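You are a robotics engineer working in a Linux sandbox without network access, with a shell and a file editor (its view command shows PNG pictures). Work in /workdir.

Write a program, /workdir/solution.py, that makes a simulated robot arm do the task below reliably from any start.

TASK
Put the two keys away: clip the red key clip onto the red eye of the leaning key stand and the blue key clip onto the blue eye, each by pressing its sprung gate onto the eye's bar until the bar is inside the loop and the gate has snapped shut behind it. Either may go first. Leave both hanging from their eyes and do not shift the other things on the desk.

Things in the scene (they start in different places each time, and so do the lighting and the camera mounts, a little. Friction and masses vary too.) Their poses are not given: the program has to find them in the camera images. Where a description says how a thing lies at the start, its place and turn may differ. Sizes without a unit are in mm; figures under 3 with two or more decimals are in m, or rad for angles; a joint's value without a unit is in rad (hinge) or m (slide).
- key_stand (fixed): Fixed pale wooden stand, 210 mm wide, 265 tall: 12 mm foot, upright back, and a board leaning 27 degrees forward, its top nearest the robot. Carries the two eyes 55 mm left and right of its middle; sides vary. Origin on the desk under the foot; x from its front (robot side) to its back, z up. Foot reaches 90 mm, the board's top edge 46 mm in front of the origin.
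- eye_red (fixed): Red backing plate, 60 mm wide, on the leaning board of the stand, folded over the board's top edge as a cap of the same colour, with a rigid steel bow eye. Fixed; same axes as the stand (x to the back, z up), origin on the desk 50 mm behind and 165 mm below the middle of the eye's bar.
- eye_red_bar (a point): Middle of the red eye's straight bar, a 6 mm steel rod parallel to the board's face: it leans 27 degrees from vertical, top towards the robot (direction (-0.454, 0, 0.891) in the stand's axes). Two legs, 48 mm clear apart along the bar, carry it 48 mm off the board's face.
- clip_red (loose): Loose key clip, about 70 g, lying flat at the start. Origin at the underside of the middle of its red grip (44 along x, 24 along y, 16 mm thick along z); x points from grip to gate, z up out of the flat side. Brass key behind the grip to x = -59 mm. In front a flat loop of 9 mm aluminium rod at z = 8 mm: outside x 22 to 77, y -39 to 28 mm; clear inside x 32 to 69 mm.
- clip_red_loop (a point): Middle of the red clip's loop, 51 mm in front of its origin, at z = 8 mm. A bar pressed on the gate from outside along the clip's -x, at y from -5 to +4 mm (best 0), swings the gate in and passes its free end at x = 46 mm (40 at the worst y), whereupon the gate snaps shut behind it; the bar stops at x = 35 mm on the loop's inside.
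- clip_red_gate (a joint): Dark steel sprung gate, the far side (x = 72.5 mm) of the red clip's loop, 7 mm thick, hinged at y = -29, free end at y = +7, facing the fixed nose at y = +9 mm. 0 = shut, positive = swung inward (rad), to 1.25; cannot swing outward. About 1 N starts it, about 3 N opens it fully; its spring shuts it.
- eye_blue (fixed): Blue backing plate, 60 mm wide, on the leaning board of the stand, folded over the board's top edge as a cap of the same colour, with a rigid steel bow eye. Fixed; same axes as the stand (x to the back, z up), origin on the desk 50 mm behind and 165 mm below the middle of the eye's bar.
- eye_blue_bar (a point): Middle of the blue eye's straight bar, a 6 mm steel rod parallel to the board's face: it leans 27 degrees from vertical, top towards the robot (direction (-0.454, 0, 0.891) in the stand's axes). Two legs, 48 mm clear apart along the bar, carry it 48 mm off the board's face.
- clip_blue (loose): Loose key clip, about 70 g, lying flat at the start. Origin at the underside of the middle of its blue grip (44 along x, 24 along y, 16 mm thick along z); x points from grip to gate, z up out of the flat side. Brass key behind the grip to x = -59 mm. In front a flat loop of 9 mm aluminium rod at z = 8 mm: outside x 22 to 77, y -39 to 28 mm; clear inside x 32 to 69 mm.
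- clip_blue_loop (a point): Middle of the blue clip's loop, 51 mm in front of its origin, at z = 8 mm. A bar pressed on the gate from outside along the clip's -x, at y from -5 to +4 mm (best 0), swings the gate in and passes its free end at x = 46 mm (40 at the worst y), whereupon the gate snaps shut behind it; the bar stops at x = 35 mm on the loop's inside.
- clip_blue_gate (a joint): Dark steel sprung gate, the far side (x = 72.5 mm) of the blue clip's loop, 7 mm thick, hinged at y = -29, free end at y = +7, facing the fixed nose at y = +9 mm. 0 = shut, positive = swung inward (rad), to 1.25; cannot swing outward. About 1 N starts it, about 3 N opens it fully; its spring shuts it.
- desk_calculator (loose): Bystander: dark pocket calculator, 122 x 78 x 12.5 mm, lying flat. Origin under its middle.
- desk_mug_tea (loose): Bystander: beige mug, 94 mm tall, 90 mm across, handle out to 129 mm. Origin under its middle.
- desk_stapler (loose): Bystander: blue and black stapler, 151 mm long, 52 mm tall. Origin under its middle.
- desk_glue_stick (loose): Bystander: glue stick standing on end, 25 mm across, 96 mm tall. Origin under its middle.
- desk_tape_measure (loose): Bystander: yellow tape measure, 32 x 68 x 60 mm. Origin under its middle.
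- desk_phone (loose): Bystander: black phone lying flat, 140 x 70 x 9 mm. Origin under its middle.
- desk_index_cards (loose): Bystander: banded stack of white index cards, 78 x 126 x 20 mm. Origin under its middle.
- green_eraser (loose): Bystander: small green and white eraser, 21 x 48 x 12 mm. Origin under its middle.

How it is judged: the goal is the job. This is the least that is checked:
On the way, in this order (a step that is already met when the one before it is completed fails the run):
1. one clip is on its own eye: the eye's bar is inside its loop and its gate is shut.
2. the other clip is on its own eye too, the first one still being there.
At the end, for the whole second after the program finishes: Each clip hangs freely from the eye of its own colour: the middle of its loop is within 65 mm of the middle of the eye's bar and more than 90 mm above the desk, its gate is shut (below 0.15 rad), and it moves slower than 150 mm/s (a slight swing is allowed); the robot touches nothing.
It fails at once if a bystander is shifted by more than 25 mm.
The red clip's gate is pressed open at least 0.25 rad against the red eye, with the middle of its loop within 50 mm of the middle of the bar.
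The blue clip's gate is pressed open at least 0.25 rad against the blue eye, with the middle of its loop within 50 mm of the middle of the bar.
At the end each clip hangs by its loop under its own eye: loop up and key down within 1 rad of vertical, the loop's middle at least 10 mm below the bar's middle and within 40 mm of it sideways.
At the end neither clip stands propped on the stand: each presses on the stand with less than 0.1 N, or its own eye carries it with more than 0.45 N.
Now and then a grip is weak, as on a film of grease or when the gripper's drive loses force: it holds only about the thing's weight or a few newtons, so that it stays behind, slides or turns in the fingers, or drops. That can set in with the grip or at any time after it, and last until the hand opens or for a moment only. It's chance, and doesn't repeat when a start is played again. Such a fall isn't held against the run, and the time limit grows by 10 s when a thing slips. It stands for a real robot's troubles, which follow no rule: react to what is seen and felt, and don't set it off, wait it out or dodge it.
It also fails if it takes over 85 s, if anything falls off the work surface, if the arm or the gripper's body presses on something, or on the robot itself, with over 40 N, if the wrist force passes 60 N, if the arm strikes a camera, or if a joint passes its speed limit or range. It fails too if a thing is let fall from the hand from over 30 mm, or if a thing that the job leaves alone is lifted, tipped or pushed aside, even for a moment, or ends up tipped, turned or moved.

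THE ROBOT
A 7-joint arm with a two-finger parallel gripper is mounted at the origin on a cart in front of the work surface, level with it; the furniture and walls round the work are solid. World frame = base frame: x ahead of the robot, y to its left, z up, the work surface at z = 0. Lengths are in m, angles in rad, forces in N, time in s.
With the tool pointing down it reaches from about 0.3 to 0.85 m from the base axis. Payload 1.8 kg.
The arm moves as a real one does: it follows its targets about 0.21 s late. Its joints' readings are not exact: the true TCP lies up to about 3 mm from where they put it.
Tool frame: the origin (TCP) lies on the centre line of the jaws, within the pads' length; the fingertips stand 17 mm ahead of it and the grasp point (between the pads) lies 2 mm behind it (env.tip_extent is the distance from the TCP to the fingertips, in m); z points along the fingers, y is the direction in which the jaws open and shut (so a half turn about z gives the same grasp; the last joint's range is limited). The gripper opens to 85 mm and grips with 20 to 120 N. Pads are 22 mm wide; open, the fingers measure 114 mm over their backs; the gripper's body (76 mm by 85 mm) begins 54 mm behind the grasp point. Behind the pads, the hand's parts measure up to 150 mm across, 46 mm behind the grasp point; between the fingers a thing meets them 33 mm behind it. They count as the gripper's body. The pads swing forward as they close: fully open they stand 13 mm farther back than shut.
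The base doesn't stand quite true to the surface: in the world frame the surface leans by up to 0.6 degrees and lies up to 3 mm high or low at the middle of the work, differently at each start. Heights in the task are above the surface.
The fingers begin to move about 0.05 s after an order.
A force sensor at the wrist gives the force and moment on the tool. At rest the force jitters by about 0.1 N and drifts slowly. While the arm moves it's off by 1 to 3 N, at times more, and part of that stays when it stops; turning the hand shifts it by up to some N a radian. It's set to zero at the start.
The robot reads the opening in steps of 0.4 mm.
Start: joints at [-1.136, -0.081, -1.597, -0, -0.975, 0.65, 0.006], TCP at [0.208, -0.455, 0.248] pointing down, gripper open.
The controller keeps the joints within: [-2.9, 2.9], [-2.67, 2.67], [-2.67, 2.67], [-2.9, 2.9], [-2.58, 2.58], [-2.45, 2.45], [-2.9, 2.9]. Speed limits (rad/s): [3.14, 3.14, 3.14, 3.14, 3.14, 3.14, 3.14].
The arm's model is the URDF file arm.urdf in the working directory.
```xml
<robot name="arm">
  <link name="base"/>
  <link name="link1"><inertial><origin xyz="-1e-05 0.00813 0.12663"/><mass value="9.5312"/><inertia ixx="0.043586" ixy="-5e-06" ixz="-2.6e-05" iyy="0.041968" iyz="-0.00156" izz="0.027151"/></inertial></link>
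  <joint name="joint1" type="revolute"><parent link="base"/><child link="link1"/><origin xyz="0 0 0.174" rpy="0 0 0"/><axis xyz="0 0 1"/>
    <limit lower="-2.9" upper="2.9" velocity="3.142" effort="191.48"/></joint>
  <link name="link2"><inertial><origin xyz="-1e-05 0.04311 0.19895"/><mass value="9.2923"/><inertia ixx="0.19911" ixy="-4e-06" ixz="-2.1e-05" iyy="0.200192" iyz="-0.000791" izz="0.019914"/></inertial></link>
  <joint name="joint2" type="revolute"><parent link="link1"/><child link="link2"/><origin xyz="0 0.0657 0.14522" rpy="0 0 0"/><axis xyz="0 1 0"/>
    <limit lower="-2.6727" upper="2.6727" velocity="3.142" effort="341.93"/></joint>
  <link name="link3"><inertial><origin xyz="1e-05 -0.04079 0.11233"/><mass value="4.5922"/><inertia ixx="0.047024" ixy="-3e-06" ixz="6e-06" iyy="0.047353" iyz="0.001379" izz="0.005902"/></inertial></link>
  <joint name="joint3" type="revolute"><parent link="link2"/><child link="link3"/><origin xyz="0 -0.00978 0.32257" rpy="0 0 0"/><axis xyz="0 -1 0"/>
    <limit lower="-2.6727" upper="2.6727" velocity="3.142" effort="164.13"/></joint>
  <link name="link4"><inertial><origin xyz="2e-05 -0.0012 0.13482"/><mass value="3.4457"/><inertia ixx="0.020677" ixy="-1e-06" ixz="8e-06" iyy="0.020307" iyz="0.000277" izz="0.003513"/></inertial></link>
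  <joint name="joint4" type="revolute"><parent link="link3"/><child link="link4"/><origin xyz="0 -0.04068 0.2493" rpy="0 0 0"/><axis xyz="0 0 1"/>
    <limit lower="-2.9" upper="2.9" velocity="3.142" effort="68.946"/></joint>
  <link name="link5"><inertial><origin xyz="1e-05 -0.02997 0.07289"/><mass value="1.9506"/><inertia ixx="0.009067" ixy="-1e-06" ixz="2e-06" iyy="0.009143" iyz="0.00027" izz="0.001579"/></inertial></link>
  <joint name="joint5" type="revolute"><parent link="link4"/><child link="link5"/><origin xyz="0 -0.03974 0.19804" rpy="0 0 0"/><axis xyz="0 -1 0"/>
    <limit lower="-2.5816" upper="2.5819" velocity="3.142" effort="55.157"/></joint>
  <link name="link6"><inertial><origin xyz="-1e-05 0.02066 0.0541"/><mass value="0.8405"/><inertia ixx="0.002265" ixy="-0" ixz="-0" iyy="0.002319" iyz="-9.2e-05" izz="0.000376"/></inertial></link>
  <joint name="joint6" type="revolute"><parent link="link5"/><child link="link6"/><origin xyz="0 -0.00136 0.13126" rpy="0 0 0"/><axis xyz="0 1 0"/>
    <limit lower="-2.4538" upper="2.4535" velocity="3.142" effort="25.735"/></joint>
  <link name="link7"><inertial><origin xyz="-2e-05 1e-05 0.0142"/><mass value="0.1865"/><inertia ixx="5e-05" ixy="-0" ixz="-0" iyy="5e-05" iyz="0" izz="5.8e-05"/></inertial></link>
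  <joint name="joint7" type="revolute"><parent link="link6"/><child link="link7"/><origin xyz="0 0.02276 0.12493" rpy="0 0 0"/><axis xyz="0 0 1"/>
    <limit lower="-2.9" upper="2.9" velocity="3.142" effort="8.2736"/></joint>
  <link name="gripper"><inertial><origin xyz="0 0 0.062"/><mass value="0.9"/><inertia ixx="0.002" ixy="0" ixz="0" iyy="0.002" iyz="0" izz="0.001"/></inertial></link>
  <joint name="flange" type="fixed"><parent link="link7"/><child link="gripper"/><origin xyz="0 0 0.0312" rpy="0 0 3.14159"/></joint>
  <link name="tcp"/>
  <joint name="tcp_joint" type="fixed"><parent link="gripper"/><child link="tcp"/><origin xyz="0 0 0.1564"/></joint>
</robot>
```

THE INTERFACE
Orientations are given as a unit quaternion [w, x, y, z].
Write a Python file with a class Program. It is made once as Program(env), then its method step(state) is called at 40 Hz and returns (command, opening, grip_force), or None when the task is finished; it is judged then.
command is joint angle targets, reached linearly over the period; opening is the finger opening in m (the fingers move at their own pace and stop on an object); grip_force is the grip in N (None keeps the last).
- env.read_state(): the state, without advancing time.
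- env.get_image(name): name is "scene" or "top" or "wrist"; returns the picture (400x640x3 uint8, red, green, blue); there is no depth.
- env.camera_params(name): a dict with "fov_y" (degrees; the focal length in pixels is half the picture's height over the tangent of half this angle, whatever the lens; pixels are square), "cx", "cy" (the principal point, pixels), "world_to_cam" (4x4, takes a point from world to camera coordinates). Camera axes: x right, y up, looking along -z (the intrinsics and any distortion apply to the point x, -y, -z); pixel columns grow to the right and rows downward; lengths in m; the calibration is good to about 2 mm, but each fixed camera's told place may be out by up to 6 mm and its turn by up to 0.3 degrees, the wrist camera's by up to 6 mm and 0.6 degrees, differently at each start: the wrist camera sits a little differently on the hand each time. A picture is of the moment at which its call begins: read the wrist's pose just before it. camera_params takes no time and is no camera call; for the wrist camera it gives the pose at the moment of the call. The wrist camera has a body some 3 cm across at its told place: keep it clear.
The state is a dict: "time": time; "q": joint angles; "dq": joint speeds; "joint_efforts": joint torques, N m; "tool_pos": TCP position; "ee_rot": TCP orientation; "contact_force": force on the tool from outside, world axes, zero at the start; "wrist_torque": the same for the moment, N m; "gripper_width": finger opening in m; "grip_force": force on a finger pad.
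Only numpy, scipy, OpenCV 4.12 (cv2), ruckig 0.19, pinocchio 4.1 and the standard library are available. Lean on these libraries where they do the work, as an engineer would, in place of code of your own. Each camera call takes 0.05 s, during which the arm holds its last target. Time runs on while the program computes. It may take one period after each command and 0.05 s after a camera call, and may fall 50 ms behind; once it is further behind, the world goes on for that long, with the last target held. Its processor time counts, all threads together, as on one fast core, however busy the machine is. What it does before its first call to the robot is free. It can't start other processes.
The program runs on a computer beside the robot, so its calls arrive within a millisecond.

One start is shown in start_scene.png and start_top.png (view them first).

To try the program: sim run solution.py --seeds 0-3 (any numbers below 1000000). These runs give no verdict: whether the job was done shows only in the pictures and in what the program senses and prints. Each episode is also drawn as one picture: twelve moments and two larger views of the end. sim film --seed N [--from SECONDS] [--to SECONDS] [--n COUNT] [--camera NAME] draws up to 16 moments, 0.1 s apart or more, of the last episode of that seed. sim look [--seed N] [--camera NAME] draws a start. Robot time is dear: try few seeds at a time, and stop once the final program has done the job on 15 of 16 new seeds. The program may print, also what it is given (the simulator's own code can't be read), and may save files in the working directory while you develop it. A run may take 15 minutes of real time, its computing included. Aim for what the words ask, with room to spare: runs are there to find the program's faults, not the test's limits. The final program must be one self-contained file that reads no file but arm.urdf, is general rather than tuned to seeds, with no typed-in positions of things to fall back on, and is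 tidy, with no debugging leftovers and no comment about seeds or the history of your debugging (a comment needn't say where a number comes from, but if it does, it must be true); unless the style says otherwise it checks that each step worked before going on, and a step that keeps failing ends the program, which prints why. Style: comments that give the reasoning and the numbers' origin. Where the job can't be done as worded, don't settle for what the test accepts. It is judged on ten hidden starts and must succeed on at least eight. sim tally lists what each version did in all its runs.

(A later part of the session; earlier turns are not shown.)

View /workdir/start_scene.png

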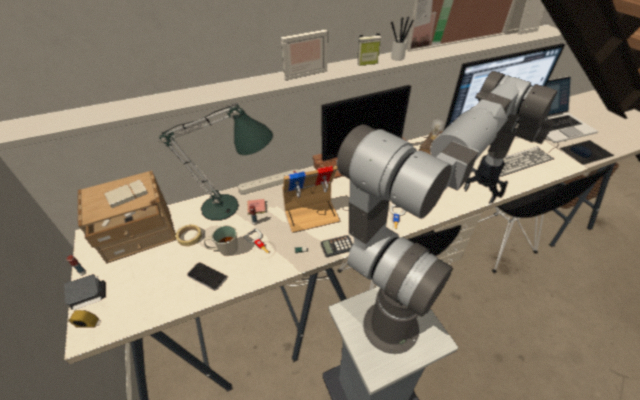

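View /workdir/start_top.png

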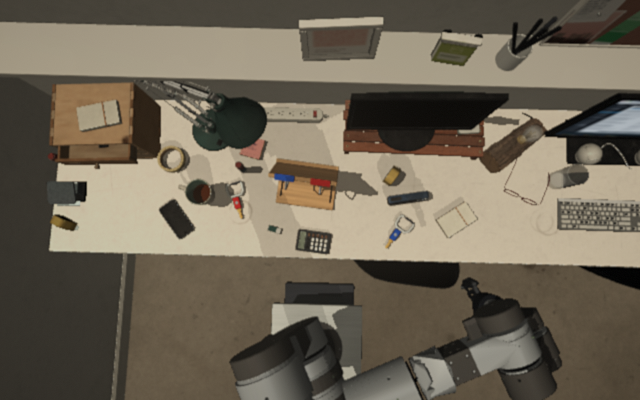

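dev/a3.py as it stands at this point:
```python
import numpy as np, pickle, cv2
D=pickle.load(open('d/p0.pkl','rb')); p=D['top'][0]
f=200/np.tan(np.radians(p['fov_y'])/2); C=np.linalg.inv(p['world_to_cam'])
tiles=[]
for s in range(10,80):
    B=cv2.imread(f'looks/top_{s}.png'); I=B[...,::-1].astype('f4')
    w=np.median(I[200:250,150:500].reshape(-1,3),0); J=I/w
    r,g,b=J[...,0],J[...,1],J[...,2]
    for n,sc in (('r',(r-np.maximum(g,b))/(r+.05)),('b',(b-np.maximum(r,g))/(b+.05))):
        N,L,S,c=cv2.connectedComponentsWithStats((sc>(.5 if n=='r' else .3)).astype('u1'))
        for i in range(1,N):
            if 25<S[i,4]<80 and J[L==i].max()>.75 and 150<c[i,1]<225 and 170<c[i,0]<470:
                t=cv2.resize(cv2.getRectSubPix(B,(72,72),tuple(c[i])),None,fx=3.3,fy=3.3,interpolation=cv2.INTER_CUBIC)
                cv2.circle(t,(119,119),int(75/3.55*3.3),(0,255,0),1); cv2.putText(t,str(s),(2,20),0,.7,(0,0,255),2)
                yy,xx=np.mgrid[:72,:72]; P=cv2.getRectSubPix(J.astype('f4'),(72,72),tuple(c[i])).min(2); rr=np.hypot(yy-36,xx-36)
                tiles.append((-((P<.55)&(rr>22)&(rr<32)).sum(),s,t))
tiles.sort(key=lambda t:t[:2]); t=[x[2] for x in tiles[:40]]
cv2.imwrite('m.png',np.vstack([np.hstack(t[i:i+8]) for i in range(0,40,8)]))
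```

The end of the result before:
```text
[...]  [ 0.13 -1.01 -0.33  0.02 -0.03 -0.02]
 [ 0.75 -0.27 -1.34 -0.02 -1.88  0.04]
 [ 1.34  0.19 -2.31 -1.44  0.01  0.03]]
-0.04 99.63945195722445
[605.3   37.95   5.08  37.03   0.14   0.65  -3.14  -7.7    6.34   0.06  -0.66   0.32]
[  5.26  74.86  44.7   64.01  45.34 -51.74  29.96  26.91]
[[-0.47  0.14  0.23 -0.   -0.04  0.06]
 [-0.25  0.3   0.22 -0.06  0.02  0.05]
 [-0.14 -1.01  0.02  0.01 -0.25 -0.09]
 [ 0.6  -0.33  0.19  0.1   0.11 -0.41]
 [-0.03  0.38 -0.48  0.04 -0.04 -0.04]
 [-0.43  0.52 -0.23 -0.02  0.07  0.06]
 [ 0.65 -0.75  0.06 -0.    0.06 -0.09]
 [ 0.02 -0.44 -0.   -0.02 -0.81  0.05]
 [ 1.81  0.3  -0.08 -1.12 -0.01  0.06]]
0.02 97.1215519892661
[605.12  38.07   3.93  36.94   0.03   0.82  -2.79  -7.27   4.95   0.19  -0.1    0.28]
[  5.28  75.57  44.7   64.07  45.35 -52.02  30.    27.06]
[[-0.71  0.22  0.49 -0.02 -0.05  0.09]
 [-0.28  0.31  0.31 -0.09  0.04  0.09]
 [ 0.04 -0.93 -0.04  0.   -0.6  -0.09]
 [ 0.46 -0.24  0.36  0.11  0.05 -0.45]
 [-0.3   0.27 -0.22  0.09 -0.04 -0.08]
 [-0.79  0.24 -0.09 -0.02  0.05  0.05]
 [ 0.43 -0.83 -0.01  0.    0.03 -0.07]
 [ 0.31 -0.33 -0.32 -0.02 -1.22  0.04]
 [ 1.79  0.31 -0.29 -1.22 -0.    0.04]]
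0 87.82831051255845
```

```bash
cd /workdir; cat > solution.py <<'E'
"""Clip the red and the blue key clip onto the eyes of the leaning key stand.

The top camera gives rough places. The wrist camera gives exact ones, by fitting
outline models of the stand and of a clip to its pictures. The clip in the hand and
the eye are measured by that one camera, so its mounting error (up to 6 mm) drops out
of their relative position, which has to be right to about 4 mm.

For each clip: take it from above with the camera over the loop, lean the hand to match
the board, press the gate onto the bar until it snaps shut, swing the key down until the
clip nearly hangs, lower it into the eye's bottom corner and let go. Each step is checked.
A clip that has shifted too far in the fingers is laid down and taken again; one that has
dropped is searched for and taken again.

Frames (lengths in m, except where multiplied by MM):
  stand  on the desk under the foot; x to the back, z up.
  board  midway between the two bars; x into the board, z up along the bars.
  clip   middle of the grip; x to the gate, z out of whichever flat side is uppermost.
  hand   the TCP; z along the fingers, x towards the camera.
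"""
from collections import deque, namedtuple
from itertools import product

import cv2
import numpy as np
import pinocchio as pin
from scipy.ndimage import convolve1d, gaussian_filter1d

MM = 1e-3
PERIOD = 1 / 40
COLOURS = ("red", "blue")
inv, norm = np.linalg.inv, np.linalg.norm


class Failure(Exception):
    """The job cannot go on; the program ends and prints why."""


class Setback(Exception):
    """This try at a clip has failed; another may work."""


# ---------------------------------------------------------------------- geometry

def rot(axis, angle):
    return pin.exp3(angle * np.eye(3)["xyz".index(axis)])


def pose(rotation=np.eye(3), position=(0, 0, 0)):
    matrix = np.eye(4)
    matrix[:3, :3], matrix[:3, 3] = rotation, position
    return matrix


def shift(x=0.0, y=0.0, z=0.0):
    return pose(position=(x, y, z))


def apply(matrix, points):
    return np.asarray(points) @ matrix[:3, :3].T + matrix[:3, 3]


def wrap(angle):
    return (angle + np.pi) % (2 * np.pi) - np.pi


def azimuth(vector):
    return np.arctan2(vector[1], vector[0])


def hand_rotation(heading, pitch=0.0):
    """Fingers down, camera towards `heading`, then the fingers raised that way by `pitch`."""
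    return rot("z", heading) @ rot("y", -pitch) @ rot("x", np.pi)


def placed(rotation, hand_point, world_point):
    """The hand pose with this rotation that puts a point of the hand on a world point."""
    return pose(rotation, world_point - rotation @ hand_point)


# From the task description.
LEAN = np.radians(27)
BOARD_IN_STAND = pose(rot("y", -LEAN), (-50 * MM, 0, 165 * MM))
EYE_Y = 55 * MM
LEG_Z = 27 * MM             # 48 mm clear between legs of 6 mm rod
GATE_X = 72.5 * MM
GRIP_HALF_THICKNESS = 8 * MM
TIP_Z = 17 * MM

# Measured by fitting wrist pictures, in mm: the caps and plates in the board frame,
# and the corners of the loop's centre line in the clip frame, from nose to hinge.
CAP_FRONT, CAP_BACK, CAP_TOP, PLATE_BOTTOM, CHAMFER = 45, 64, 75.6, -52, 5.3
LOOP_CORNERS = [(72.5, 13.2), (70.9, 19.3), (62.3, 23.5), (36, 21.5), (27, 12),
                (27, -23), (38, -33), (64.2, -34.5), (72.5, -30.8)]
CAPS_IN_BOARD = np.array([(CAP_FRONT + CAP_BACK) / 2, 0, CAP_TOP]) * MM


# ------------------------------------------------------------------------ vision

Blob = namedtuple("Blob", "centre axis length width strength")
Fit = namedtuple("Fit", "pose quality seen matched outline")


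class View:
    """One picture with its camera model. Colours are kept as logarithms, in which a
    shadow changes only the brightness and leaves the two tints alone."""

    def __init__(self, image, params, white=None):
        self.to_camera = np.diag([1.0, -1, -1, 1]) @ np.asarray(params["world_to_cam"])
        self.origin = inv(self.to_camera)[:3, 3]
        self.size = np.array(image.shape[1::-1])
        self.focal = image.shape[0] / 2 / np.tan(np.radians(params["fov_y"]) / 2)
        self.principal = np.array([params["cx"], params["cy"]])
        if white is None:   # the pale desk is the brightest quarter of a top picture
            pixels = image[::4, ::4].reshape(-1, 3)
            brightness = pixels.sum(1)
            white = np.median(pixels[brightness >= np.percentile(brightness, 75)], axis=0)
        self.white = white
        balanced = image.astype(np.float32) * (white.mean() / white).astype(np.float32)
        # The offset keeps the noise in near-black pixels from looking like colour.
        r, g, b = cv2.split(np.log(cv2.GaussianBlur(balanced, (0, 0), 0.7) + 16))
        # r - 2g + b is high for red but not for wood, brass or tea, which lack blue.
        self.tint = {"red": r - 2 * g + b, "blue": b - r}
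        self.features = cv2.merge([(r + g + b) / 3, 1.5 * (b - r), r - 2 * g + b])

    def project(self, points):
        """Pixels and depths of world points."""
        local = apply(self.to_camera, points)
        depth = np.maximum(local[..., 2], 0.01)
        return self.principal + self.focal * local[..., :2] / depth[..., None], depth

    def on_plane(self, pixels, plane):
        """Where the pixels' rays meet the x-y plane of a frame, in that frame."""
        camera = inv(self.to_camera @ plane)
        rays = np.c_[(pixels - self.principal) / self.focal, np.ones(len(pixels))]
        rays = rays @ camera[:3, :3].T
        return camera[:2, 3] - rays[:, :2] * camera[2, 3] / rays[:, 2:]

    def blobs(self, colour, plane, length, width):
        """Patches of a colour that are about this big if they lie in `plane`, best first.
        Glare and shade change a patch's tint, so several thresholds are tried."""
        found = []
        for threshold in (0.25, 0.4, 0.6, 0.85):
            mask = (self.tint[colour] > threshold).astype(np.uint8)
            for contour in cv2.findContours(mask, cv2.RETR_EXTERNAL, cv2.CHAIN_APPROX_NONE)[0]:
                if len(contour) < 14:
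                    continue
                corner, extent = np.split(np.array(cv2.boundingRect(contour)), 2)
                filled = np.zeros(extent[::-1], np.uint8)
                cv2.fillPoly(filled, [contour - corner], 1)     # takes in the grip's rivet
                pixels = np.argwhere(filled)[:, ::-1] + corner
                points = self.on_plane(pixels, plane)
                variances, axes = np.linalg.eigh(np.cov(points.T))
                sides = np.sqrt(12 * np.maximum(variances, 1e-9))[::-1]
                misfit = np.abs(np.log(sides / (length, width)))
                if misfit[0] < 0.4 and misfit[1] < 0.6:
                    strength = np.median(self.tint[colour][pixels[:, 1], pixels[:, 0]])
                    blob = Blob(points.mean(0), axes[:, 1], *sides, strength)
                    found.append((misfit[0] + misfit[1] / 2 - strength / 2, blob))
        distinct = []
        for _, blob in sorted(found, key=lambda item: item[0]):
            if all(norm(blob.centre - other.centre) > width for other in distinct):
                distinct.append(blob)
        return distinct


class Outline:
    """Sample points along a thing's rods and edges. Each line is (name, from, to, radius,
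    facing), in mm. An edge has radius 0 and shows only from the side it is facing."""

    def __init__(self, lines):
        rows = []
        for name, start, end, radius, facing in lines:
            start, span = np.array(start, float), np.subtract(end, start)
            count = max(1, int(norm(span) / 3.5))
            for fraction in (np.arange(count) + 1) / (count + 1):
                rows.append((name, (start + fraction * span) * MM, span / norm(span),
                             radius * MM, facing or (0, 0, 0)))
        self.names, self.points, self.tangents, self.radii, self.facing = map(np.array, zip(*rows))

    def balls(self, where):
        """The rods as rows of (x, y, z, radius), for hiding what lies behind them."""
        rods = self.radii > 0
        return np.c_[apply(where, self.points[rods]), self.radii[rods]]


def clip_outline(side):
    """side is 1 for a clip the right way up, -1 for one that has turned over in a fall."""
    corners = [(x, side * y, 0) for x, y in LOOP_CORNERS]
    lines = [("loop", a, b, 4.5, None) for a, b in zip(corners, corners[1:])]
    lines.append(("gate", (GATE_X / MM, side * 5, 0), (GATE_X / MM, side * -26, 0), 3.5, None))
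    # The grip's edges are rounded, so its outline lies a little inside its box.
    lines += [("grip", (-19, y, 7.5), (19, y, 7.5), 0, None) for y in (-11.5, 11.5)]
    lines.append(("grip", (-20.5, -10, 7), (-20.5, 10, 7), 0, None))
    return Outline(lines)


def stand_outline():
    lines, up, front, leg = [], (0, 0, 1), (-1, 0, 0), LEG_Z / MM
    for y in (EYE_Y / MM, -EYE_Y / MM):
        bow = [(39, y, leg), (CHAMFER, y, leg), (0, y, leg - CHAMFER),
               (0, y, CHAMFER - leg), (CHAMFER, y, -leg), (39, y, -leg)]
        lines += [("eye", a, b, 3, None) for a, b in zip(bow, bow[1:])]
        left, right = y + 30, y - 30
        for x in (CAP_FRONT, CAP_BACK):
            lines.append(("cap", (x, left, CAP_TOP), (x, right, CAP_TOP), 0, up))
        for edge in (left, right):
            lines.append(("cap", (CAP_FRONT, edge, CAP_TOP), (CAP_BACK, edge, CAP_TOP), 0, up))
            lines.append(("plate", (CAP_FRONT, edge, PLATE_BOTTOM), (CAP_FRONT, edge, 40), 0, front))
        lines.append(("plate", (CAP_FRONT, left, PLATE_BOTTOM), (CAP_FRONT, right, PLATE_BOTTOM),
                      0, front))
    return Outline(lines)


CLIP_OUTLINES = {side: clip_outline(side) for side in (1, -1)}
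STAND_OUTLINE = stand_outline()
TRIAL_STEPS = np.vstack([np.zeros(6), np.random.default_rng(0).standard_normal((1500, 6))])


def visible_samples(view, outline, where, occluders):
    points = apply(where, outline.points)
    pixels, depth = view.project(points)
    half = view.focal * outline.radii / depth
    sight = apply(inv(where), view.origin) - outline.points
    sight /= norm(sight, axis=1, keepdims=True)
    seen = (pixels > half[:, None] + 3).all(1) & (pixels < view.size - half[:, None] - 4).all(1)
    seen &= np.abs((sight * outline.tangents).sum(1)) < 0.95     # not end on
    seen &= ~outline.facing.any(1) | ((sight * outline.facing).sum(1) > 0.25)
    balls = np.vstack([outline.balls(where), *occluders])
    centres, ball_depth = view.project(balls[:, :3])
    overlap = (norm(pixels[:, None] - centres, axis=2)
               < half[:, None] + view.focal * balls[:, 3] / ball_depth + 1)
    # 10 mm nearer, so that a rod is not hidden by its own next samples.
    return seen & ~(overlap & (ball_depth < depth[:, None] - 10 * MM)).any(1)


def edge_profiles(view, outline, where, seen, reach_for):
    """Edge strength across each sample, and the pixels it moves that way per step of the
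    pose. A rod scores only where both of its sides show, which a shadow's edge does not."""
    local = outline.points[seen]
    pixels, depth = view.project(apply(where, local))
    along = view.project(apply(where, local + MM * outline.tangents[seen]))[0] - pixels
    along /= norm(along, axis=1, keepdims=True)
    across = along[:, ::-1] * (1, -1)
    slant = ((pixels - view.principal) * across).sum(1) / view.focal
    scale = view.focal / depth
    gradient = (scale[:, None] * np.c_[across, -slant]) @ (view.to_camera @ where)[:3, :3]
    jacobian = np.c_[gradient, np.cross(local, gradient)]

    reach = reach_for(jacobian)
    offsets = np.arange(-reach - 1, reach + 2)
    half = scale * outline.radii[seen] * np.hypot(1, slant)
    sides = []
    for sign in (-1, 1):
        line = pixels[:, None] + (offsets + sign * half[:, None])[..., None] * across[:, None]
        values = sum(cv2.remap(view.features, (line + step * along[:, None]).astype(np.float32),
                               None, cv2.INTER_LINEAR, borderMode=cv2.BORDER_REPLICATE)
                     for step in (-2, 0, 2)) / 3
        sides.append(norm(values[:, 2:] - values[:, :-2], axis=2))
    return np.sqrt(sides[0] * sides[1]), jacobian, reach


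def fit_outline(view, outline, guess, spread, occluders=()):
    """Fit a pose to the picture. `spread` is the guess's uncertainty along and about its own
    axes. Trial poses first vote on where the edges are, which gets past shadows and clutter;
    robust least squares then finishes. Quality is the share of samples found on an edge."""
    where, spread = guess, np.asarray(spread)
    seen = visible_samples(view, outline, where, occluders)
    if seen.sum() < 8:
        return Fit(guess, 0.0, seen, seen & False, outline)
    rows = np.arange(seen.sum())

    def moved(step):
        return where @ pose(pin.exp3(step[3:]), step[:3])

    for shrink in (1, 0.4, 0.15):
        steps = TRIAL_STEPS * spread * shrink
        strength, jacobian, reach = edge_profiles(
            view, outline, where, seen,
            lambda j: int(np.clip(3 * norm(j * spread * shrink, axis=1).mean(), 4, 45)))
        votes = gaussian_filter1d(strength / (strength + 0.15), reach / 14, axis=1)
        columns = np.clip(np.rint(steps @ jacobian.T) + reach, 0, 2 * reach).astype(int)
        score = votes[rows, columns].mean(1) - 0.002 * shrink * (TRIAL_STEPS ** 2).sum(1)
        where = moved(steps[score.argmax()])

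    for _ in range(3):
        strength, jacobian, reach = edge_profiles(view, outline, where, seen, lambda j: 4)
        nearness = np.exp(-0.5 * (np.arange(1 - reach, reach) / 3) ** 2)
        peak = (strength[:, 1:-1] * nearness).argmax(1) + 1
        before, at, after = (strength[rows, peak + k] for k in (-1, 0, 1))
        offset = peak - reach + np.clip(
            (before - after) / np.minimum(2 * (before - 2 * at + after), -1e-6), -1, 1)
        found = at > 0.07       # picture noise alone reaches about 0.05
        change = inv(guess) @ where
        drift, step = np.r_[change[:3, 3], pin.log3(change[:3, :3])], np.zeros(6)
        for _ in range(3):
            weighted = jacobian.T * found / (1 + (offset - jacobian @ step) ** 2)
            step = np.linalg.solve(weighted @ jacobian + np.diag(spread ** -2.0),
                                   weighted @ offset - drift / spread ** 2)
        where = moved(step)
    matched = seen.copy()
    matched[seen] = found & (np.abs(offset - jacobian @ step) < 1.2)
    return Fit(where, matched.sum() / seen.sum(), seen, matched, outline)


def find_caps(view):
    """A rough board pose from the pair of coloured caps, and the y of the red eye."""
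    caps_in_stand = apply(BOARD_IN_STAND, CAPS_IN_BOARD)
    plane = shift(z=caps_in_stand[2])
    best, least = None, np.inf
    for red, blue in product(*(view.blobs(c, plane, 60 * MM, 19 * MM) for c in COLOURS)):
        gap = norm(red.centre - blue.centre)
        line = (red.centre - blue.centre) / gap
        misfit = abs(np.log(gap / (2 * EYE_Y))) + 2 - abs(line @ red.axis) - abs(line @ blue.axis)
        if misfit < min(least, 0.25):
            best, least = (red, blue, gap, line), misfit
    if best is None:
        return None
    red, blue, gap, line = best
    middle = np.r_[(red.centre + blue.centre) / 2, caps_in_stand[2]]
    if view.origin[2] < 0.6:    # from close by, the caps' spacing tells their distance best
        middle = view.origin + (middle - view.origin) * 2 * EYE_Y / gap
    red_side = np.sign(np.array([-middle[1], middle[0]]) @ line)    # the front faces the robot
    stand = placed(rot("z", azimuth(red_side * line) - np.pi / 2), caps_in_stand, middle)
    return stand @ BOARD_IN_STAND, red_side * EYE_Y


def find_grip(view, colour, board):
    """A rough pose of a lying clip from a distant camera: its grip, and which end is brass."""
    plane = shift(z=2 * GRIP_HALF_THICKNESS)
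    plates = view.project(apply(board, [CAPS_IN_BOARD + (0, y, 0) for y in (EYE_Y, -EYE_Y)]))[0]
    for blob in view.blobs(colour, plane, 44 * MM, 24 * MM):
        centre, axis = np.r_[blob.centre, GRIP_HALF_THICKNESS], np.r_[blob.axis, 0]
        on_cap = norm(view.on_plane(plates, plane) - blob.centre, axis=1).min() < 25 * MM
        if on_cap or not 0.25 < norm(centre) < 0.8:
            continue
        reaches = np.linspace(30, 52, 6)[:, None] * MM * axis
        ends = view.project(centre + np.array([reaches, -reaches]))[0].astype(np.float32)
        blueness = cv2.remap(view.tint["blue"], ends, None, cv2.INTER_LINEAR).mean(1)
        if abs(blueness[0] - blueness[1]) > 0.12:
            return pose(rot("z", azimuth(axis * np.sign(blueness[0] - blueness[1]))), centre)
    return None


def find_clip(view, colour, planes, spread, directions=(1,), sides=(1, -1), occluders=()):
    """The best fit of a clip lying about in one of the given planes, or None."""
    best = None
    for plane in planes:
        for blob in view.blobs(colour, plane @ shift(z=6 * MM), 46 * MM, 24 * MM)[:2]:
            for direction, side in product(directions, sides):
                axis = blob.axis * direction * np.copysign(1, blob.axis[0])
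                guess = plane @ pose(rot("z", azimuth(axis)), (*blob.centre, 0))
                fit = fit_outline(view, CLIP_OUTLINES[side], guess, spread, occluders)
                if fit.seen.mean() > 0.6 and fit.quality > (best.quality if best else GOOD_FIT):
                    best = fit
        if best and best.quality > SURE_FIT:
            break
    return best


GOOD_FIT, SURE_FIT = 0.62, 0.8


def gate_is_shut(fit):
    gate = fit.seen & (fit.outline.names == "gate")
    return gate.sum() >= 2 and fit.matched[gate].mean() >= 0.6


def uncertainty(x, y, z, about_x, about_y, about_z):
    """A spread for fit_outline from mm and degrees."""
    return np.r_[np.array([x, y, z]) * MM, np.radians([about_x, about_y, about_z])]


# ---------------------------------------------------------------------- planning

# Balls (x, y, z, radius) in mm. The hand's are from the task's figures; the camera's
# is at its told place, 15 mm in radius plus the 6 mm it may be out.
HAND_BALLS = MM * np.array(
    [(71, 0, -125, 22)] + [(0, 0, z, 45) for z in (-95, -130, -170, -210, -250, -290)]
    + [(0, side * y, z, radius) for side in (1, -1)
       for y, z, radius in ((28, 2, 12), (35, -25, 16), (52, -52, 20), (25, -70, 28))])
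CLIP_BALLS = MM * np.array([(x, y, 0, 8) for x in (30, 50, 70) for y in (-32, 0, 32)]
                           + [(-52, 0, 0, 8)])
# The arm's housings by joint, sized from the start pictures: those that the wrist
# could run into when it comes close to the base, and the wrist's own.
BASE_BALLS = {1: [(0, 0, z, 85) for z in (-120, -40, 40)],
              2: [(0, y, 0, 95) for y in (-130, -70, -10, 50)]
              + [(0, 45, z, 60) for z in (100, 160, 220, 280)]}
WRIST_BALLS = {5: [(0, y, 0, 62) for y in (-40, 20, 85)],
               6: [(0, y, 0, 55) for y in (-50, 0, 50)]
               + [(0, 23, z, 45) for z in (70, 140, 210)]}
WRIST_LENGTH = 0.3125       # joint 6 to the TCP, from the URDF
JOINT_LIMITS = np.array([2.9, 2.67, 2.67, 2.9, 2.58, 2.45, 2.9]) - 0.05

Path = namedtuple("Path", "joints positions")


def between(start, goal, vias=()):
    """Hand poses from start to goal through the via points, at most 12 mm and 0.05 rad apart.
    Headings are taken relative to the arm's reach, so that joint 7 stays off its stops."""
    def heading(hand):
        reach = azimuth(hand[:3, 3])
        return reach + wrap(azimuth(hand[:3, 1]) + np.pi / 2 - reach)

    turn = heading(goal) - heading(start)
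    tilt = pin.log3(start[:3, :3].T @ rot("z", -turn) @ goal[:3, :3])
    corners = np.array([start[:3, 3], *vias, goal[:3, 3]])
    along = np.r_[0, np.cumsum(norm(np.diff(corners, axis=0), axis=1) + 1e-9)]
    count = 1 + int(max(along[-1] / 0.012, (abs(turn) + norm(tilt)) / 0.05))
    fractions = np.arange(1, count + 1) / count
    positions = np.transpose([np.interp(fractions * along[-1], along, c) for c in corners.T])
    return [pose(rot("z", f * turn) @ start[:3, :3] @ pin.exp3(f * tilt), position)
            for f, position in zip(fractions, positions)]


def through(*hands):
    return [hand for a, b in zip(hands, hands[1:]) for hand in between(a, b)]


class Arm:
    def __init__(self):
        self.model = pin.buildModelFromUrdf("arm.urdf")
        self.data = self.model.createData()
        self.tcp = self.model.getFrameId("tcp")

    def hand(self, q):
        pin.framesForwardKinematics(self.model, self.data, q)
        return self.data.oMf[self.tcp].homogeneous

    @staticmethod
    def bend(hand):
        """Joints 5 and 6 are parallel, so their sum is the arm's spare freedom. With the
        wrist near the base, a deep bend there keeps the elbow from folding to its stop; far
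        out, a shallow one keeps joint 5 behind the hand, away from the desk's tall things."""
        wrist = hand[:3, 3] - WRIST_LENGTH * hand[:3, 2]
        return np.interp(norm(wrist[:2]), (0.25, 0.5), (-1.9, -0.5))

    def solve(self, hand, bend, q):
        goal, q = pin.SE3(hand), q.copy()
        for _ in range(12):
            jacobian = pin.computeFrameJacobian(self.model, self.data, q, self.tcp, pin.LOCAL)
            pin.framesForwardKinematics(self.model, self.data, q)
            error = np.r_[pin.log6(self.data.oMf[self.tcp].actInv(goal)).vector, bend - q[4] - q[5]]
            if np.abs(error).max() < 2e-5:
                return q
            jacobian = np.vstack([jacobian, (0, 0, 0, 0, 1, 1, 0)])
            step = np.linalg.solve(jacobian.T @ jacobian + 1e-7 * np.eye(7), jacobian.T @ error)
            q += step / max(1, np.abs(step).max() / 0.3)
        return None

    def self_clearance(self, q):
        pin.forwardKinematics(self.model, self.data, q)
        base, wrist = (np.vstack([np.c_[apply(self.data.oMi[joint].homogeneous,
                                              MM * np.array(balls)[:, :3]),
                                        MM * np.array(balls)[:, 3]]
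                                  for joint, balls in group.items()])
                       for group in (BASE_BALLS, WRIST_BALLS))
        return (norm(base[:, None, :3] - wrist[:, :3], axis=2) - base[:, 3:] - wrist[:, 3]).min()

    def path(self, q, hands):
        """Joint path through the hand poses, or None if it meets a joint's limit, a
        singularity (seen as a jump) or the arm itself."""
        start = self.hand(q)
        surplus = q[4] + q[5] - self.bend(start)
        joints = [q]
        for index, hand in enumerate(hands, 1):
            q = self.solve(hand, self.bend(hand) + surplus * (1 - index / len(hands)), q)
            if q is None or np.abs(q - joints[-1]).max() > 0.4 or (np.abs(q) > JOINT_LIMITS).any():
                return None
            if index % 3 == len(hands) % 3 and self.self_clearance(q) < 0.025:
                return None
            joints.append(q)
        return Path(np.array(joints), np.array([hand[:3, 3] for hand in [start, *hands]]))


class Stand:
    """The key stand's measured pose, and the hand's way round it."""

    def __init__(self, board, red_y):
        self.board = board
        self.eye_y = {"red": red_y, "blue": -red_y}
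        self.hung = set()

    @property
    def frame(self):
        return self.board @ inv(BOARD_IN_STAND)

    @property
    def yaw(self):
        return azimuth(self.board[:3, 0])

    def eye(self, colour, x=0.0, z=0.0):
        """A point in the plane of an eye, from the middle of its bar along the board's axes."""
        return apply(self.board, (x, self.eye_y[colour], z))

    def clearance(self, hands, balls):
        """Least distance from the balls, carried through the hand poses, to the stand."""
        frame = self.frame
        boxes = [(frame, (25, -105, 0), (48, 105, 150)),                    # upright back
                 (self.board, (CAP_FRONT, -105, -70), (CAP_BACK, 105, CAP_TOP))]
        for colour, y in self.eye_y.items():
            y = y / MM
            boxes.append((self.board, (-3, y - 3, -30), (CAP_FRONT, y + 3, 30)))
            if colour in self.hung:                                         # loop, grip and key
                boxes += [(frame, (-50, y - 42, 95), (-20, y + 42, 155)),
                          (frame, (-47, y - 25, 15), (-23, y + 25, 95))]
        hands = np.array(hands)
        centres = balls[:, :3] @ hands[:, :3, :3].transpose(0, 2, 1) + hands[:, None, :3, 3]
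        gaps = []
        for where, low, high in boxes:
            local = apply(inv(where), centres)
            outside = local - np.clip(local, MM * np.array(low), MM * np.array(high))
            gaps.append((norm(outside, axis=2) - balls[:, 3]).min())
        return min(gaps)

    def routes(self, start, goal, balls):
        """Ways from start to goal that clear the stand, shortest first: straight, or along
        a lane in front of it. Going over the top would make any drop a long one."""
        frame = self.frame
        ends = apply(inv(frame), [start[:3, 3], goal[:3, 3]])
        options = [ends[:0]]
        for lane, corner in product((-0.13, -0.15, -0.17, -0.2), (0.08, 0.13, 0.2, 0.3)):
            options.append(np.clip(ends, (-1, -corner, 0), (lane, corner, 1)))
        options.sort(key=lambda vias: norm(np.diff([ends[0], *vias, ends[1]], axis=0), axis=1).sum())
        margin = min(0.025, self.clearance([start, goal], balls) - 2 * MM)
        for vias in options:
            hands = between(start, goal, apply(frame, vias))
            if self.clearance(hands, balls) >= margin:
                yield hands


# --------------------------------------------------------------------- behaviour

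OPEN = 50 * MM              # 13 mm spare each side of the grip, yet a narrow hand
GRIP_FORCE, LIGHT_GRIP = 60, 20
HOVER = 125 * MM            # keeps fingertips and clip above the tallest bystander (96 mm)
PAD_RETREAT = 3.6 * MM      # how far the pads stand back at OPEN (13 mm when fully open)
LEAD = 0.1                  # s; logged moves show a lag of 0.12 s on top of a delay of 0.08 s
STANDOFF_X = GATE_X + 17 * MM   # the bar's place in the clip frame, 10 mm short of touching
PRESSED_X = 39 * MM         # past the gate's end (46 mm), short of the loop's inside (35 mm)
TRIES = 5


class Program:
    def __init__(self, env):
        self.env = env
        self.arm = Arm()
        self.state = env.read_state()
        self.target = self.command = np.array(self.state["q"])
        self.opening, self.grip_force = OPEN, GRIP_FORCE
        self.forces = deque([self.state["contact_force"]], maxlen=5)
        self.home = self.arm.hand(self.target)
        self.white = self.stand = None
        self.first_place, self.place = {}, {}   # where each clip lay at first, and last
        self.grasp = None       # the clip in the hand frame, as it was taken; None if not held
        self.held = None        # the same, as last seen
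        self.side = 1
        self.job = self.run()

    def step(self, state):
        self.state = state
        self.forces.append(state["contact_force"])
        try:
            next(self.job)
        except StopIteration:
            return None
        except Failure as failure:
            print(f"Giving up at {state['time']:.1f} s: {failure}")
            return None
        return self.command, self.opening, self.grip_force

    # Each generator below yields once per control period.

    def run(self):
        yield from self.survey()
        # The wrist swings out to one side while a clip is hung. The eye on the other
        # side goes first, so that the second swing is away from the hanging clip.
        swing = wrap(self.stand.yaw - azimuth(self.stand.board[:3, 3]))
        order = sorted(COLOURS, key=lambda colour: -swing * self.stand.eye_y[colour])
        for colour in order:
            yield from self.put_away(colour, last=colour == order[-1])
        yield from self.await_stillness(order[-1])
        print(f"Both clips hang on their eyes at {self.state['time']:.1f} s.")

    def put_away(self, colour, last):
        for _ in range(TRIES):
            try:
                if self.grasp is not None:
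                    yield from self.lay_down(colour)
                yield from self.pick(colour)
                yield from self.hook(colour)
                yield from self.hang(colour, last)
                return
            except Setback as setback:
                print(f"{self.state['time']:.1f} s, {colour} clip: {setback}")
            if (yield from self.recover(colour)):
                return
        raise Failure(f"the {colour} clip is not on its eye after {TRIES} tries")

    # ---- moving

    @property
    def aim(self):
        """The hand pose last ordered."""
        return self.arm.hand(self.target)

    @property
    def balls(self):
        if self.grasp is None:
            return HAND_BALLS
        return np.vstack([HAND_BALLS, np.c_[apply(self.held, CLIP_BALLS[:, :3]), CLIP_BALLS[:, 3]]])

    def wait(self, seconds):
        for _ in range(round(seconds / PERIOD)):
            yield

    def settle(self):
        for _ in range(round(0.6 / PERIOD)):
            yield
            if np.abs(self.state["dq"]).max() < 0.015:
                return

    def follow(self, path, speed=0.35, joint_speed=1.4, ramp=0.5, limit=15.0):
        """Run a path; return False if a change of force over `limit` stopped it. The
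        default is well above the 3 N or so that motion alone puts on the sensor."""
        durations = np.maximum(np.abs(np.diff(path.joints, axis=0)).max(1) / joint_speed,
                               norm(np.diff(path.positions, axis=0), axis=1) / speed)
        knots = np.r_[0, np.cumsum(durations + 1e-6)]
        times = np.arange(-ramp / 2, knots[-1] + ramp / 2 + PERIOD, PERIOD)
        targets = np.transpose([np.interp(times, knots, joint) for joint in path.joints.T])
        window = np.hanning(2 * round(ramp / 2 / PERIOD) + 1)
        targets = convolve1d(targets, window / window.sum(), axis=0, mode="nearest")
        rates = np.gradient(targets, PERIOD, axis=0)
        unloaded = np.mean(self.forces, axis=0)
        tail = [(path.joints[-1], 0)] * 4       # the arm is still arriving
        for self.target, rate in [*zip(targets, rates), *tail]:
            self.command = self.target + LEAD * rate
            yield
            blocked = norm(self.state["contact_force"] - unloaded) > limit
            dropped = self.grasp is not None and self.fingers_empty()
            if blocked or dropped:
                if blocked:
                    self.target = np.array(self.state["q"])
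                self.command = self.target
                if dropped:
                    raise Setback("it dropped from the fingers")
                return False
        return True

    def move(self, *hands, **how):
        """Straight lines through the hand poses."""
        path = self.arm.path(self.target, through(self.aim, *hands))
        if path is None:
            raise Setback("the arm cannot make the next move")
        return (yield from self.follow(path, **how))

    def travel(self, options, depart=()):
        """Go round the stand by the first workable option, a list of hand poses of which the
        first is reached by a route and the rest in straight lines. Returns its index."""
        start = [self.aim, *depart]
        for index, hands in enumerate(options):
            arrival = through(*hands)
            if self.stand.clearance([hands[0], *arrival], HAND_BALLS) < 5 * MM:
                continue
            for route, _ in zip(self.stand.routes(start[-1], hands[0], self.balls), range(3)):
                path = self.arm.path(self.target, through(*start) + route + arrival)
                if path is None:
                    continue
                if not (yield from self.follow(path)):
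                    raise Setback("the hand ran into something")
                yield from self.settle()
                return index
        raise Setback("no clear way for the arm")

    def fingers_empty(self):
        return self.state["gripper_width"] < 12 * MM    # the grip is 16 mm at its thinnest

    def release(self):
        self.opening, self.grasp, self.held = OPEN, None, None
        for _ in range(round(1 / PERIOD)):
            yield
            if self.state["gripper_width"] > OPEN - 5 * MM:
                return
        raise Failure("the fingers do not open")

    # ---- looking

    def look(self, camera="wrist"):
        """A picture, and the hand pose at its moment."""
        hand = self.arm.hand(np.array(self.env.read_state()["q"]))
        params = self.env.camera_params(camera)
        return View(self.env.get_image(camera), params, self.white), hand

    def survey(self):
        """Find everything from above, then measure the stand with the wrist camera, the hand
        turned just as it will be for pressing."""
        top, _ = self.look("top")
        self.white = top.white
        caps = find_caps(top)
        if caps is None:
            raise Failure("the top camera does not show the stand's coloured caps")
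        self.stand = Stand(*caps)
        for colour in COLOURS:
            self.place[colour] = find_grip(top, colour, self.stand.board)
            if self.place[colour] is None:
                raise Failure(f"the top camera does not show the {colour} clip")
        for height in (0.255, 0.28, 0.24):
            # The camera looks down the board's face from some 160 mm above the caps.
            position = apply(self.stand.frame, (-0.122 - (height - 0.255) * np.tan(LEAN), 0, height))
            try:
                yield from self.travel([[pose(hand_rotation(self.stand.yaw, LEAN), position)]])
            except Setback as setback:
                raise Failure(f"cannot reach the stand: {setback}") from None
            view, _ = self.look()
            caps = find_caps(view)
            if caps is not None:
                fit = fit_outline(view, STAND_OUTLINE, caps[0], uncertainty(2, 1.5, 3, 0.7, 0.7, 1))
                if fit.quality > GOOD_FIT:
                    self.stand.board = fit.pose
                    return
        raise Failure("the wrist camera cannot make out the stand")

    def see_held_clip(self, colour, view, hand):
        """Update the clip's pose in the hand. The flat pads leave it free only to slide
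        between them and to turn about their normal."""
        occluders = [STAND_OUTLINE.balls(self.stand.board)]
        fit = fit_outline(view, CLIP_OUTLINES[self.side], hand @ self.held,
                          uncertainty(2, 3, 2, 1, 2, 2), occluders)
        if fit.quality < SURE_FIT:
            planes = [hand @ self.grasp @ pose(rot("y", np.radians(droop)))
                      for droop in (0, 20, -20, 40, -40, 60, -60)]
            other = find_clip(view, colour, planes, uncertainty(3, 1.5, 5, 1.5, 8, 2),
                              sides=(self.side,), occluders=occluders)
            if other and other.quality > fit.quality:
                fit = other
        if fit.quality < GOOD_FIT:
            return None
        self.held = inv(hand) @ fit.pose
        return fit

    def see_stand(self, view, hand, doubt):
        """Correct the stand's position, `doubt` mm out, from what shows round the held clip."""
        clip = hand @ self.held
        occluders = [CLIP_OUTLINES[self.side].balls(clip), np.r_[clip[:3, 3], 25 * MM]]
        fit = fit_outline(view, STAND_OUTLINE, self.stand.board,
                          uncertainty(doubt, doubt, doubt, 0.3, 0.3, 0.3), occluders)
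        if fit.quality > GOOD_FIT:
            self.stand.board = fit.pose
        return fit.quality > GOOD_FIT

    @property
    def droop(self):
        """How far the loop points below square to the fingers."""
        return np.arctan2(self.held[2, 0], self.held[0, 0])

    def check_hold(self):
        """Pressing needs the gate in view, the bar within about 20 degrees of square to
        the loop, and the pads still well on the grip."""
        tcp = inv(self.held)[:3, 3]
        sunk = self.held[2, 3] - self.grasp[2, 3]
        if abs(self.droop) > np.radians(20) or abs(tcp[0]) > 18 * MM or sunk > 7 * MM:
            raise Setback("it does not sit right in the fingers for pressing")

    # ---- picking up and laying down

    def locate(self, colour):
        """Measure a lying clip from close by, starting from where it is thought to be."""
        for _ in range(4):
            guess = self.place[colour]
            heading = azimuth(guess[:3, 0])
            turns = [(heading, 0), (heading, 0.25), (self.stand.yaw, 0.25), (self.stand.yaw, LEAN),
                     (self.stand.yaw + 0.5, 0.65), (self.stand.yaw - 0.5, 0.65)]
            yield from self.travel(
                [placed(hand_rotation(h, pitch), (-back, 0, (HOVER + 0.01) / np.cos(pitch)),
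                        guess[:3, 3])]
                for (h, pitch), back in product(turns, (0, -0.04)))
            view, _ = self.look()
            # It may be on the desk or, after a fall, partly on something about 12 mm thick.
            flat = [pose(guess[:3, :3], (*guess[:2, 3], z)) for z in (GRIP_HALF_THICKNESS, 20 * MM)]
            tilt = 1 if colour not in self.first_place else 6
            fit = find_clip(view, colour, flat, uncertainty(2, 2, 5, tilt, tilt, 3), (1, -1))
            if fit is None:
                yield from self.search(colour)
                continue
            self.place[colour] = fit.pose
            self.side = 1 if fit.outline is CLIP_OUTLINES[1] else -1
            if norm(fit.pose[:2, 3] - guess[:2, 3]) < 60 * MM:     # else too oblique a view
                self.first_place.setdefault(colour, fit.pose)
                return
        raise Failure(f"the wrist camera cannot make out the {colour} clip")

    def search(self, colour):
        """Get the arm out of the fixed cameras' way and look for a lost clip with them."""
        yield from self.travel([[self.home]])
        for camera in ("top", "scene"):
            found = find_grip(self.look(camera)[0], colour, self.stand.board)
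            if found is not None:
                self.place[colour] = found
                return
        raise Failure(f"no camera shows the {colour} clip")

    @staticmethod
    def above(hand, back=0.0):
        """The pose HOVER higher from which the fingers slide straight on to `hand`."""
        return hand @ shift(-back, 0, HOVER / hand[2, 2])

    def pick(self, colour):
        yield from self.locate(colour)
        clip = self.place[colour]
        # Square on, camera over the loop, is the grasp for pressing. A clip that has fallen
        # under the board needs a leaning or reversed hand; it is then moved and taken again.
        options = []
        for lean, turn, back in product((0, 0.25, 0.5, 0.75), (0, np.pi), (0, 0.045)):
            rotation = clip[:3, :3] @ hand_rotation(turn, lean)
            # The closed fingertips stop 1.5 mm above the clip's underside.
            depth = TIP_Z + 1.5 * MM - GRIP_HALF_THICKNESS + 11 * MM * np.tan(lean)
            hand = placed(rotation, (0, 0, depth), clip[:3, 3])
            options.append((turn > 0 or lean > 0.3, hand, back))
        options.sort(key=lambda option: option[0])
        index = yield from self.travel(
            [self.above(hand, back), hand @ shift(z=-35 * MM), hand @ shift(z=-5 * MM)]
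            for _, hand, back in options)
        _, hand, back = options[index]

        # The camera's error leaves the height unsure by some 8 mm, so feel for the desk.
        if not (yield from self.move(hand @ shift(z=14 * MM), speed=0.015, ramp=0.2, limit=3)):
            hand = self.aim @ shift(z=-PAD_RETREAT - 2 * MM)
            yield from self.move(hand, speed=0.05, ramp=0.15, limit=40)
        hand = self.aim
        self.opening, self.grip_force = 0.0, GRIP_FORCE
        yield from self.wait(0.5)
        self.grasp = self.held = inv(hand) @ clip
        self.way_out = [self.above(hand, back)]
        if abs(self.state["gripper_width"] - 24 * MM) > 4 * MM:
            yield from self.release()
            raise Setback("the fingers did not close on the grip")

        # A first check just off the desk, where a slip does no harm.
        yield from self.move(hand @ shift(z=-30 * MM), ramp=0.35)
        yield from self.settle()
        if not self.see_held_clip(colour, *self.look()):
            raise Setback("it did not come up properly with the hand")
        self.check_hold()

    def lay_down(self, colour):
        """Put the held clip back on ground known to be free: where a clip lay at first."""
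        spots = [self.first_place[c] for c in (colour, *self.stand.hung)]
        # A drooping clip touches with one end. Coming down aslant, away from that end,
        # drags it flat instead of standing it up.
        slant = np.clip(self.droop - np.arctan2(self.grasp[2, 0], self.grasp[0, 0]), -1, 1)
        options = []
        for turn, spot, back in product((0, 0.4, -0.4, 0.8, -0.8), spots, (0, 0.045)):
            hand = spot @ pose(rot("z", turn)) @ inv(self.grasp)
            start = shift(z=15 * MM + 70 * MM * abs(slant)) @ hand @ shift(x=50 * MM * slant)
            options.append(([self.above(hand, back), start], hand))
        index = yield from self.travel((hands for hands, _ in options), self.departure())
        (above, _), hand = options[index]
        self.grip_force = LIGHT_GRIP
        yield from self.move(hand, speed=0.05, ramp=0.3, limit=10)
        self.place[colour] = hand @ self.grasp
        yield from self.release()
        yield from self.move(self.aim @ shift(z=-35 * MM), above)

    def departure(self):
        """The way up from the last grasp, unless the hand is up already."""
        low = norm(self.aim[:3, 3] - self.way_out[0][:3, 3]) < 0.2 and self.aim[2, 3] < 0.075
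        return self.way_out if low else []

    # ---- at the eye

    def pressing(self, colour, bar_x, bar_y=0.0):
        """The hand pose that has the bar's middle at this place in the held clip's loop."""
        return placed(hand_rotation(self.stand.yaw, LEAN), apply(self.held, (bar_x, bar_y, 0)),
                      self.stand.eye(colour, z=-2 * MM))

    def hook(self, colour):
        yield from self.travel([[self.pressing(colour, STANDOFF_X + 20 * MM),
                                 self.pressing(colour, STANDOFF_X)]], self.departure())
        view, hand = self.look()
        if not self.see_held_clip(colour, view, hand):
            raise Setback("it has shifted in the fingers on the way")
        self.check_hold()
        self.see_stand(view, hand, doubt=1.2)

        # If the gate stays open, go deeper and nearer its free end, where it lets go sooner.
        for deeper, aside in ((0, 0), (2 * MM, 1.5 * MM), (3 * MM, 2.5 * MM)):
            goal = self.pressing(colour, PRESSED_X - deeper, self.side * aside)
            line_up = [self.pressing(colour, STANDOFF_X - 5 * MM)] if deeper == 0 else []
            # The gate needs 3 N; much more means the bar has met the nose or the loop.
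            yield from self.move(*line_up, goal, speed=0.035, ramp=0.3, limit=9)
            yield from self.settle()
            view, hand = self.look()
            fit = self.see_held_clip(colour, view, hand)
            if fit is None:
                break
            self.see_stand(view, hand, doubt=1.2)
            if self.is_hooked(colour, fit):
                return
            if abs(self.droop) > np.radians(20):
                break
        raise Setback("the gate did not shut behind the bar")

    def is_hooked(self, colour, fit):
        """The gate is seen shut, and lies within the window of the eye."""
        gate = apply(inv(self.stand.board) @ fit.pose, (GATE_X, 0, 0))
        return (gate_is_shut(fit) and gate[0] > 3 * MM and abs(gate[2]) < LEG_Z
                and abs(gate[1] - self.stand.eye_y[colour]) < 20 * MM)

    def plan_swing(self, colour):
        """Turn the clip about its gate, in the middle of the eye, as near to hanging as the
        arm can: let go at the pressing angle its weight would fall 35 mm, at 65 degrees
        only 6. Pointing the hand straight out from the base would fold the wrist into the
        shoulder, so the hand also twists aside. Returns the path, and the hand poses by
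        which the empty hand turns back."""
        gate = apply(self.held, (GATE_X, -3 * MM * self.side, 0))
        pivot = self.stand.eye(colour, 19 * MM, -7 * MM)
        skew = wrap(self.stand.yaw - azimuth(pivot))
        outward = np.copysign(1, skew)
        least = np.clip(0.6 - abs(skew), 0, 0.6)
        twists = [outward * t for t in (least, (least + 0.65) / 2, 0.65, -0.65)]
        rest = apply(self.stand.frame, (-0.155, self.stand.eye_y[colour], HOVER + 0.01))
        for pitch, twist in product(np.radians((65, 60, 55, 50, 45)), twists):
            fractions = np.linspace(0, 1, 36)
            turns = [hand_rotation(self.stand.yaw + twist * np.sin(np.pi / 2 * min(1, 1.5 * f)),
                                   LEAN + f * (pitch + np.clip(self.droop, -0.3, 0.3) - LEAN))
                     for f in fractions]
            swing = [placed(turn, gate, pivot) for turn in turns]
            clear = shift(*(self.seat(colour) - pivot)) @ swing[-1] @ shift(z=-30 * MM)
            back = [pose(turn, rest + f * (clear[:3, 3] - rest))
                    for f, turn in zip(fractions, turns)][::-1]
            hands = between(self.aim, swing[0]) + swing[1:]
            if self.stand.clearance(hands + back, HAND_BALLS) < 3 * MM:
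                continue
            path = self.arm.path(self.target, hands)
            if path and self.arm.path(path.joints[-1], between(swing[-1], clear) + back):
                return path, back
        raise Failure("the arm cannot turn the clip down to hang it")

    def seat(self, colour):
        """Where the gate is let go: 3 mm off both rods of the eye's bottom corner, on which
        it rests 7.5 mm from their axes."""
        return self.stand.eye(colour, 10.5 * MM, 10.5 * MM - LEG_Z)

    def hang(self, colour, last):
        path, back = self.plan_swing(colour)
        try:
            yield from self.follow(path, speed=0.1, joint_speed=1.0, limit=10)
            yield from self.settle()
            # Turning the hand has turned the camera's error too, so measure afresh.
            view, hand = self.look()
            self.see_held_clip(colour, view, hand)
            self.see_stand(view, hand, doubt=4)
            gate = apply(self.held, (GATE_X, -3 * MM * self.side, 0))
            yield from self.move(placed(self.aim[:3, :3], gate, self.seat(colour)),
                                 speed=0.03, ramp=0.3, limit=3)
            yield from self.settle()
        except Setback as setback:      # hooked as it is, it should be hanging all the same
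            print(f"{self.state['time']:.1f} s, {colour} clip: {setback} while on the eye")
        yield from self.release()
        # Join the way back at the turn that the hand has reached.
        back = back[np.argmin([norm(hand[:3, :3] - self.aim[:3, :3]) for hand in back]):]
        yield from self.move(back[0], speed=0.15, ramp=0.35)
        yield from self.settle()
        hanging = yield from self.is_hanging(colour)
        if hanging:
            self.stand.hung.add(colour)
        if len(back) > 1 and not (hanging and last):
            yield from self.move(*back[1:])
        if not hanging:
            raise Setback("it is not seen hanging")

    def is_hanging(self, colour):
        """The clip is seen with its loop up and its far side in the eye's bottom corner."""
        seat = self.seat(colour)
        planes = [placed(rot("z", self.stand.yaw + twist) @ rot("y", -np.pi / 2), (GATE_X, 0, 0), seat)
                  for twist in (0, 0.5, -0.5)]
        for _ in range(3):
            fit = find_clip(self.look()[0], colour, planes, uncertainty(4, 3, 8, 12, 10, 3),
                            occluders=[STAND_OUTLINE.balls(self.stand.board)])
            if fit:
                x, y, z = apply(inv(fit.pose), seat)
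                if fit.pose[2, 0] > 0.6 and 45 * MM < x < 85 * MM and abs(y) < 40 * MM and abs(z) < 20 * MM:
                    return True
            yield from self.wait(0.3)
        return False

    def await_stillness(self, colour):
        """Wait until the last clip's grip has moved slower than 30 mm/s, as the camera
        sees it, for more than half a swing (its period is about 0.55 s)."""
        plane = placed(rot("z", self.stand.yaw) @ rot("y", -np.pi / 2), (GATE_X, 0, 0), self.seat(colour))
        track = deque(maxlen=5)
        for _ in range(60):
            blobs = self.look()[0].blobs(colour, plane, 46 * MM, 24 * MM)
            if blobs:
                track.append(min((blob.centre for blob in blobs), key=norm))
            if len(track) == 5 and norm(np.diff(track, axis=0), axis=1).max() < 3 * MM:
                return
            yield from self.wait(0.05)
        print(f"The {colour} clip was not seen to come to rest.")

    # ---- after a setback

    def recover(self, colour):
        """Bring the hand into the clear. Returns True if the clip turns out to be hanging."""
        at_eye = self.aim[2, 3] > 0.075 and norm(self.aim[:3, 3] - self.stand.eye(colour)) < 0.12
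        try:
            if self.grasp is not None and not self.fingers_empty():
                if not at_eye:
                    return False
                # Backing off is also a test: a clip that resists is on the eye after all.
                if (yield from self.move(self.pressing(colour, STANDOFF_X + 20 * MM),
                                         speed=0.04, ramp=0.3, limit=6)):
                    return False
                yield from self.hang(colour, last=False)
                return True
        except Setback as setback:
            print(f"{self.state['time']:.1f} s, {colour} clip: {setback}")
        if self.grasp is not None or at_eye:    # it has fallen somewhere below the hand
            self.place[colour] = pose(rot("z", azimuth(self.aim[:3, 0])),
                                      (*self.aim[:2, 3], GRIP_HALF_THICKNESS))
        yield from self.release()
        try:
            if not at_eye:
                if self.aim[2, 3] < 0.075:
                    yield from self.move(*self.departure())
                return False
            front = apply(self.stand.frame, (-0.155, self.stand.eye_y[colour], HOVER + 0.01))
            yield from self.travel(
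                ([pose(hand_rotation(self.stand.yaw + twist, pitch), front)]
                 for pitch, twist in product((0.75, 0.6, LEAN), (0, 0.35, -0.35))),
                depart=[pose(self.aim[:3, :3], front)])
        except Setback as setback:
            raise Failure(f"cannot get clear: {setback}") from None
        if (yield from self.is_hanging(colour)):
            self.stand.hung.add(colour)
        return colour in self.stand.hung
E
cat > dev/t_top.py <<'E'
import sys; sys.path.insert(0,'.')
from solution import *; import pickle,time
np.set_printoptions(precision=3,suppress=True,linewidth=170)
p=pickle.load(open('d/p0.pkl','rb'))['top'][0]; out=[]; lay=[]
for s in range(10,80):
    B=cv2.imread(f'looks/top_{s}.png'); t=time.time(); v=View(B[...,::-1],p); c=find_caps(v)
    if c is None: print(s,'no caps'); continue
    st=Stand(*c); G={k:find_grip(v,k,c[0]) for k in COLOURS}; lay.append((s,c,G))
    ex=[apply(inv(st.frame),(*b.centre,0))[:2] for b in v.blobs('red',shift(z=.096),.022,.02) if .45<b.centre[0]<.7 and .1<b.centre[1]<.45]
    if any(e[0]<-.06 and abs(e[1])<.22 for e in ex): print(s,'glue?',ex)
    J=cv2.resize(B,None,fx=1,fy=1)
    for k,g in [('s',c[0])]+list(G.items()):
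        if g is None: print(s,k,'none'); continue
        u=v.project(apply(g,[(0,0,0),(.07,0,0)]))[0].astype(int); cv2.arrowedLine(J,tuple(u[0]),tuple(u[1]),(0,255,0),1)
    out.append(J[135:265,185:455])
print(time.time()-t)
pickle.dump(lay,open('d/lay.pkl','wb'))
A=np.array([[*Stand(*c).frame[:2,3],Stand(*c).yaw,*c[0][:2,3]] for s,c,G in lay]); print(A.min(0),A.max(0))
while len(out)%7: out.append(out[0]*0)
cv2.imwrite('m.png',np.vstack([np.hstack(out[i:i+7]) for i in range(0,len(out),7)]))
S,L=pickle.load(open('d/p2.pkl','rb')); S1,L=pickle.load(open('d/p1.pkl','rb')); w=View(S1[0]['I'],S1[0]['p']).white
for s in S[:2]:
    v=View(s['I'],s['p'],w); c=find_caps(v); t=time.time(); f=fit_outline(v,STAND_OUTLINE,c[0],uncertainty(2,1.5,3,.7,.7,1)); print(c[0][:3,3],f.pose[:3,3]*1e3,f.quality,f.seen.sum(),time.time()-t)
print(find_caps(View(S1[0]['I'],S1[0]['p']))[0][:3,3])
for s in S1[2:7]:
    v=View(s['I'],s['p'],w); t=time.time(); f=find_clip(v,'red',[shift(z=.008)],uncertainty(2,2,5,1,1,3),(1,-1)); print(s['tag'],f and (f.pose[:3,3]*1e3,np.degrees(pin.log3(f.pose[:3,:3])),f.quality),time.time()-t)
E
python3 dev/t_top.py
```

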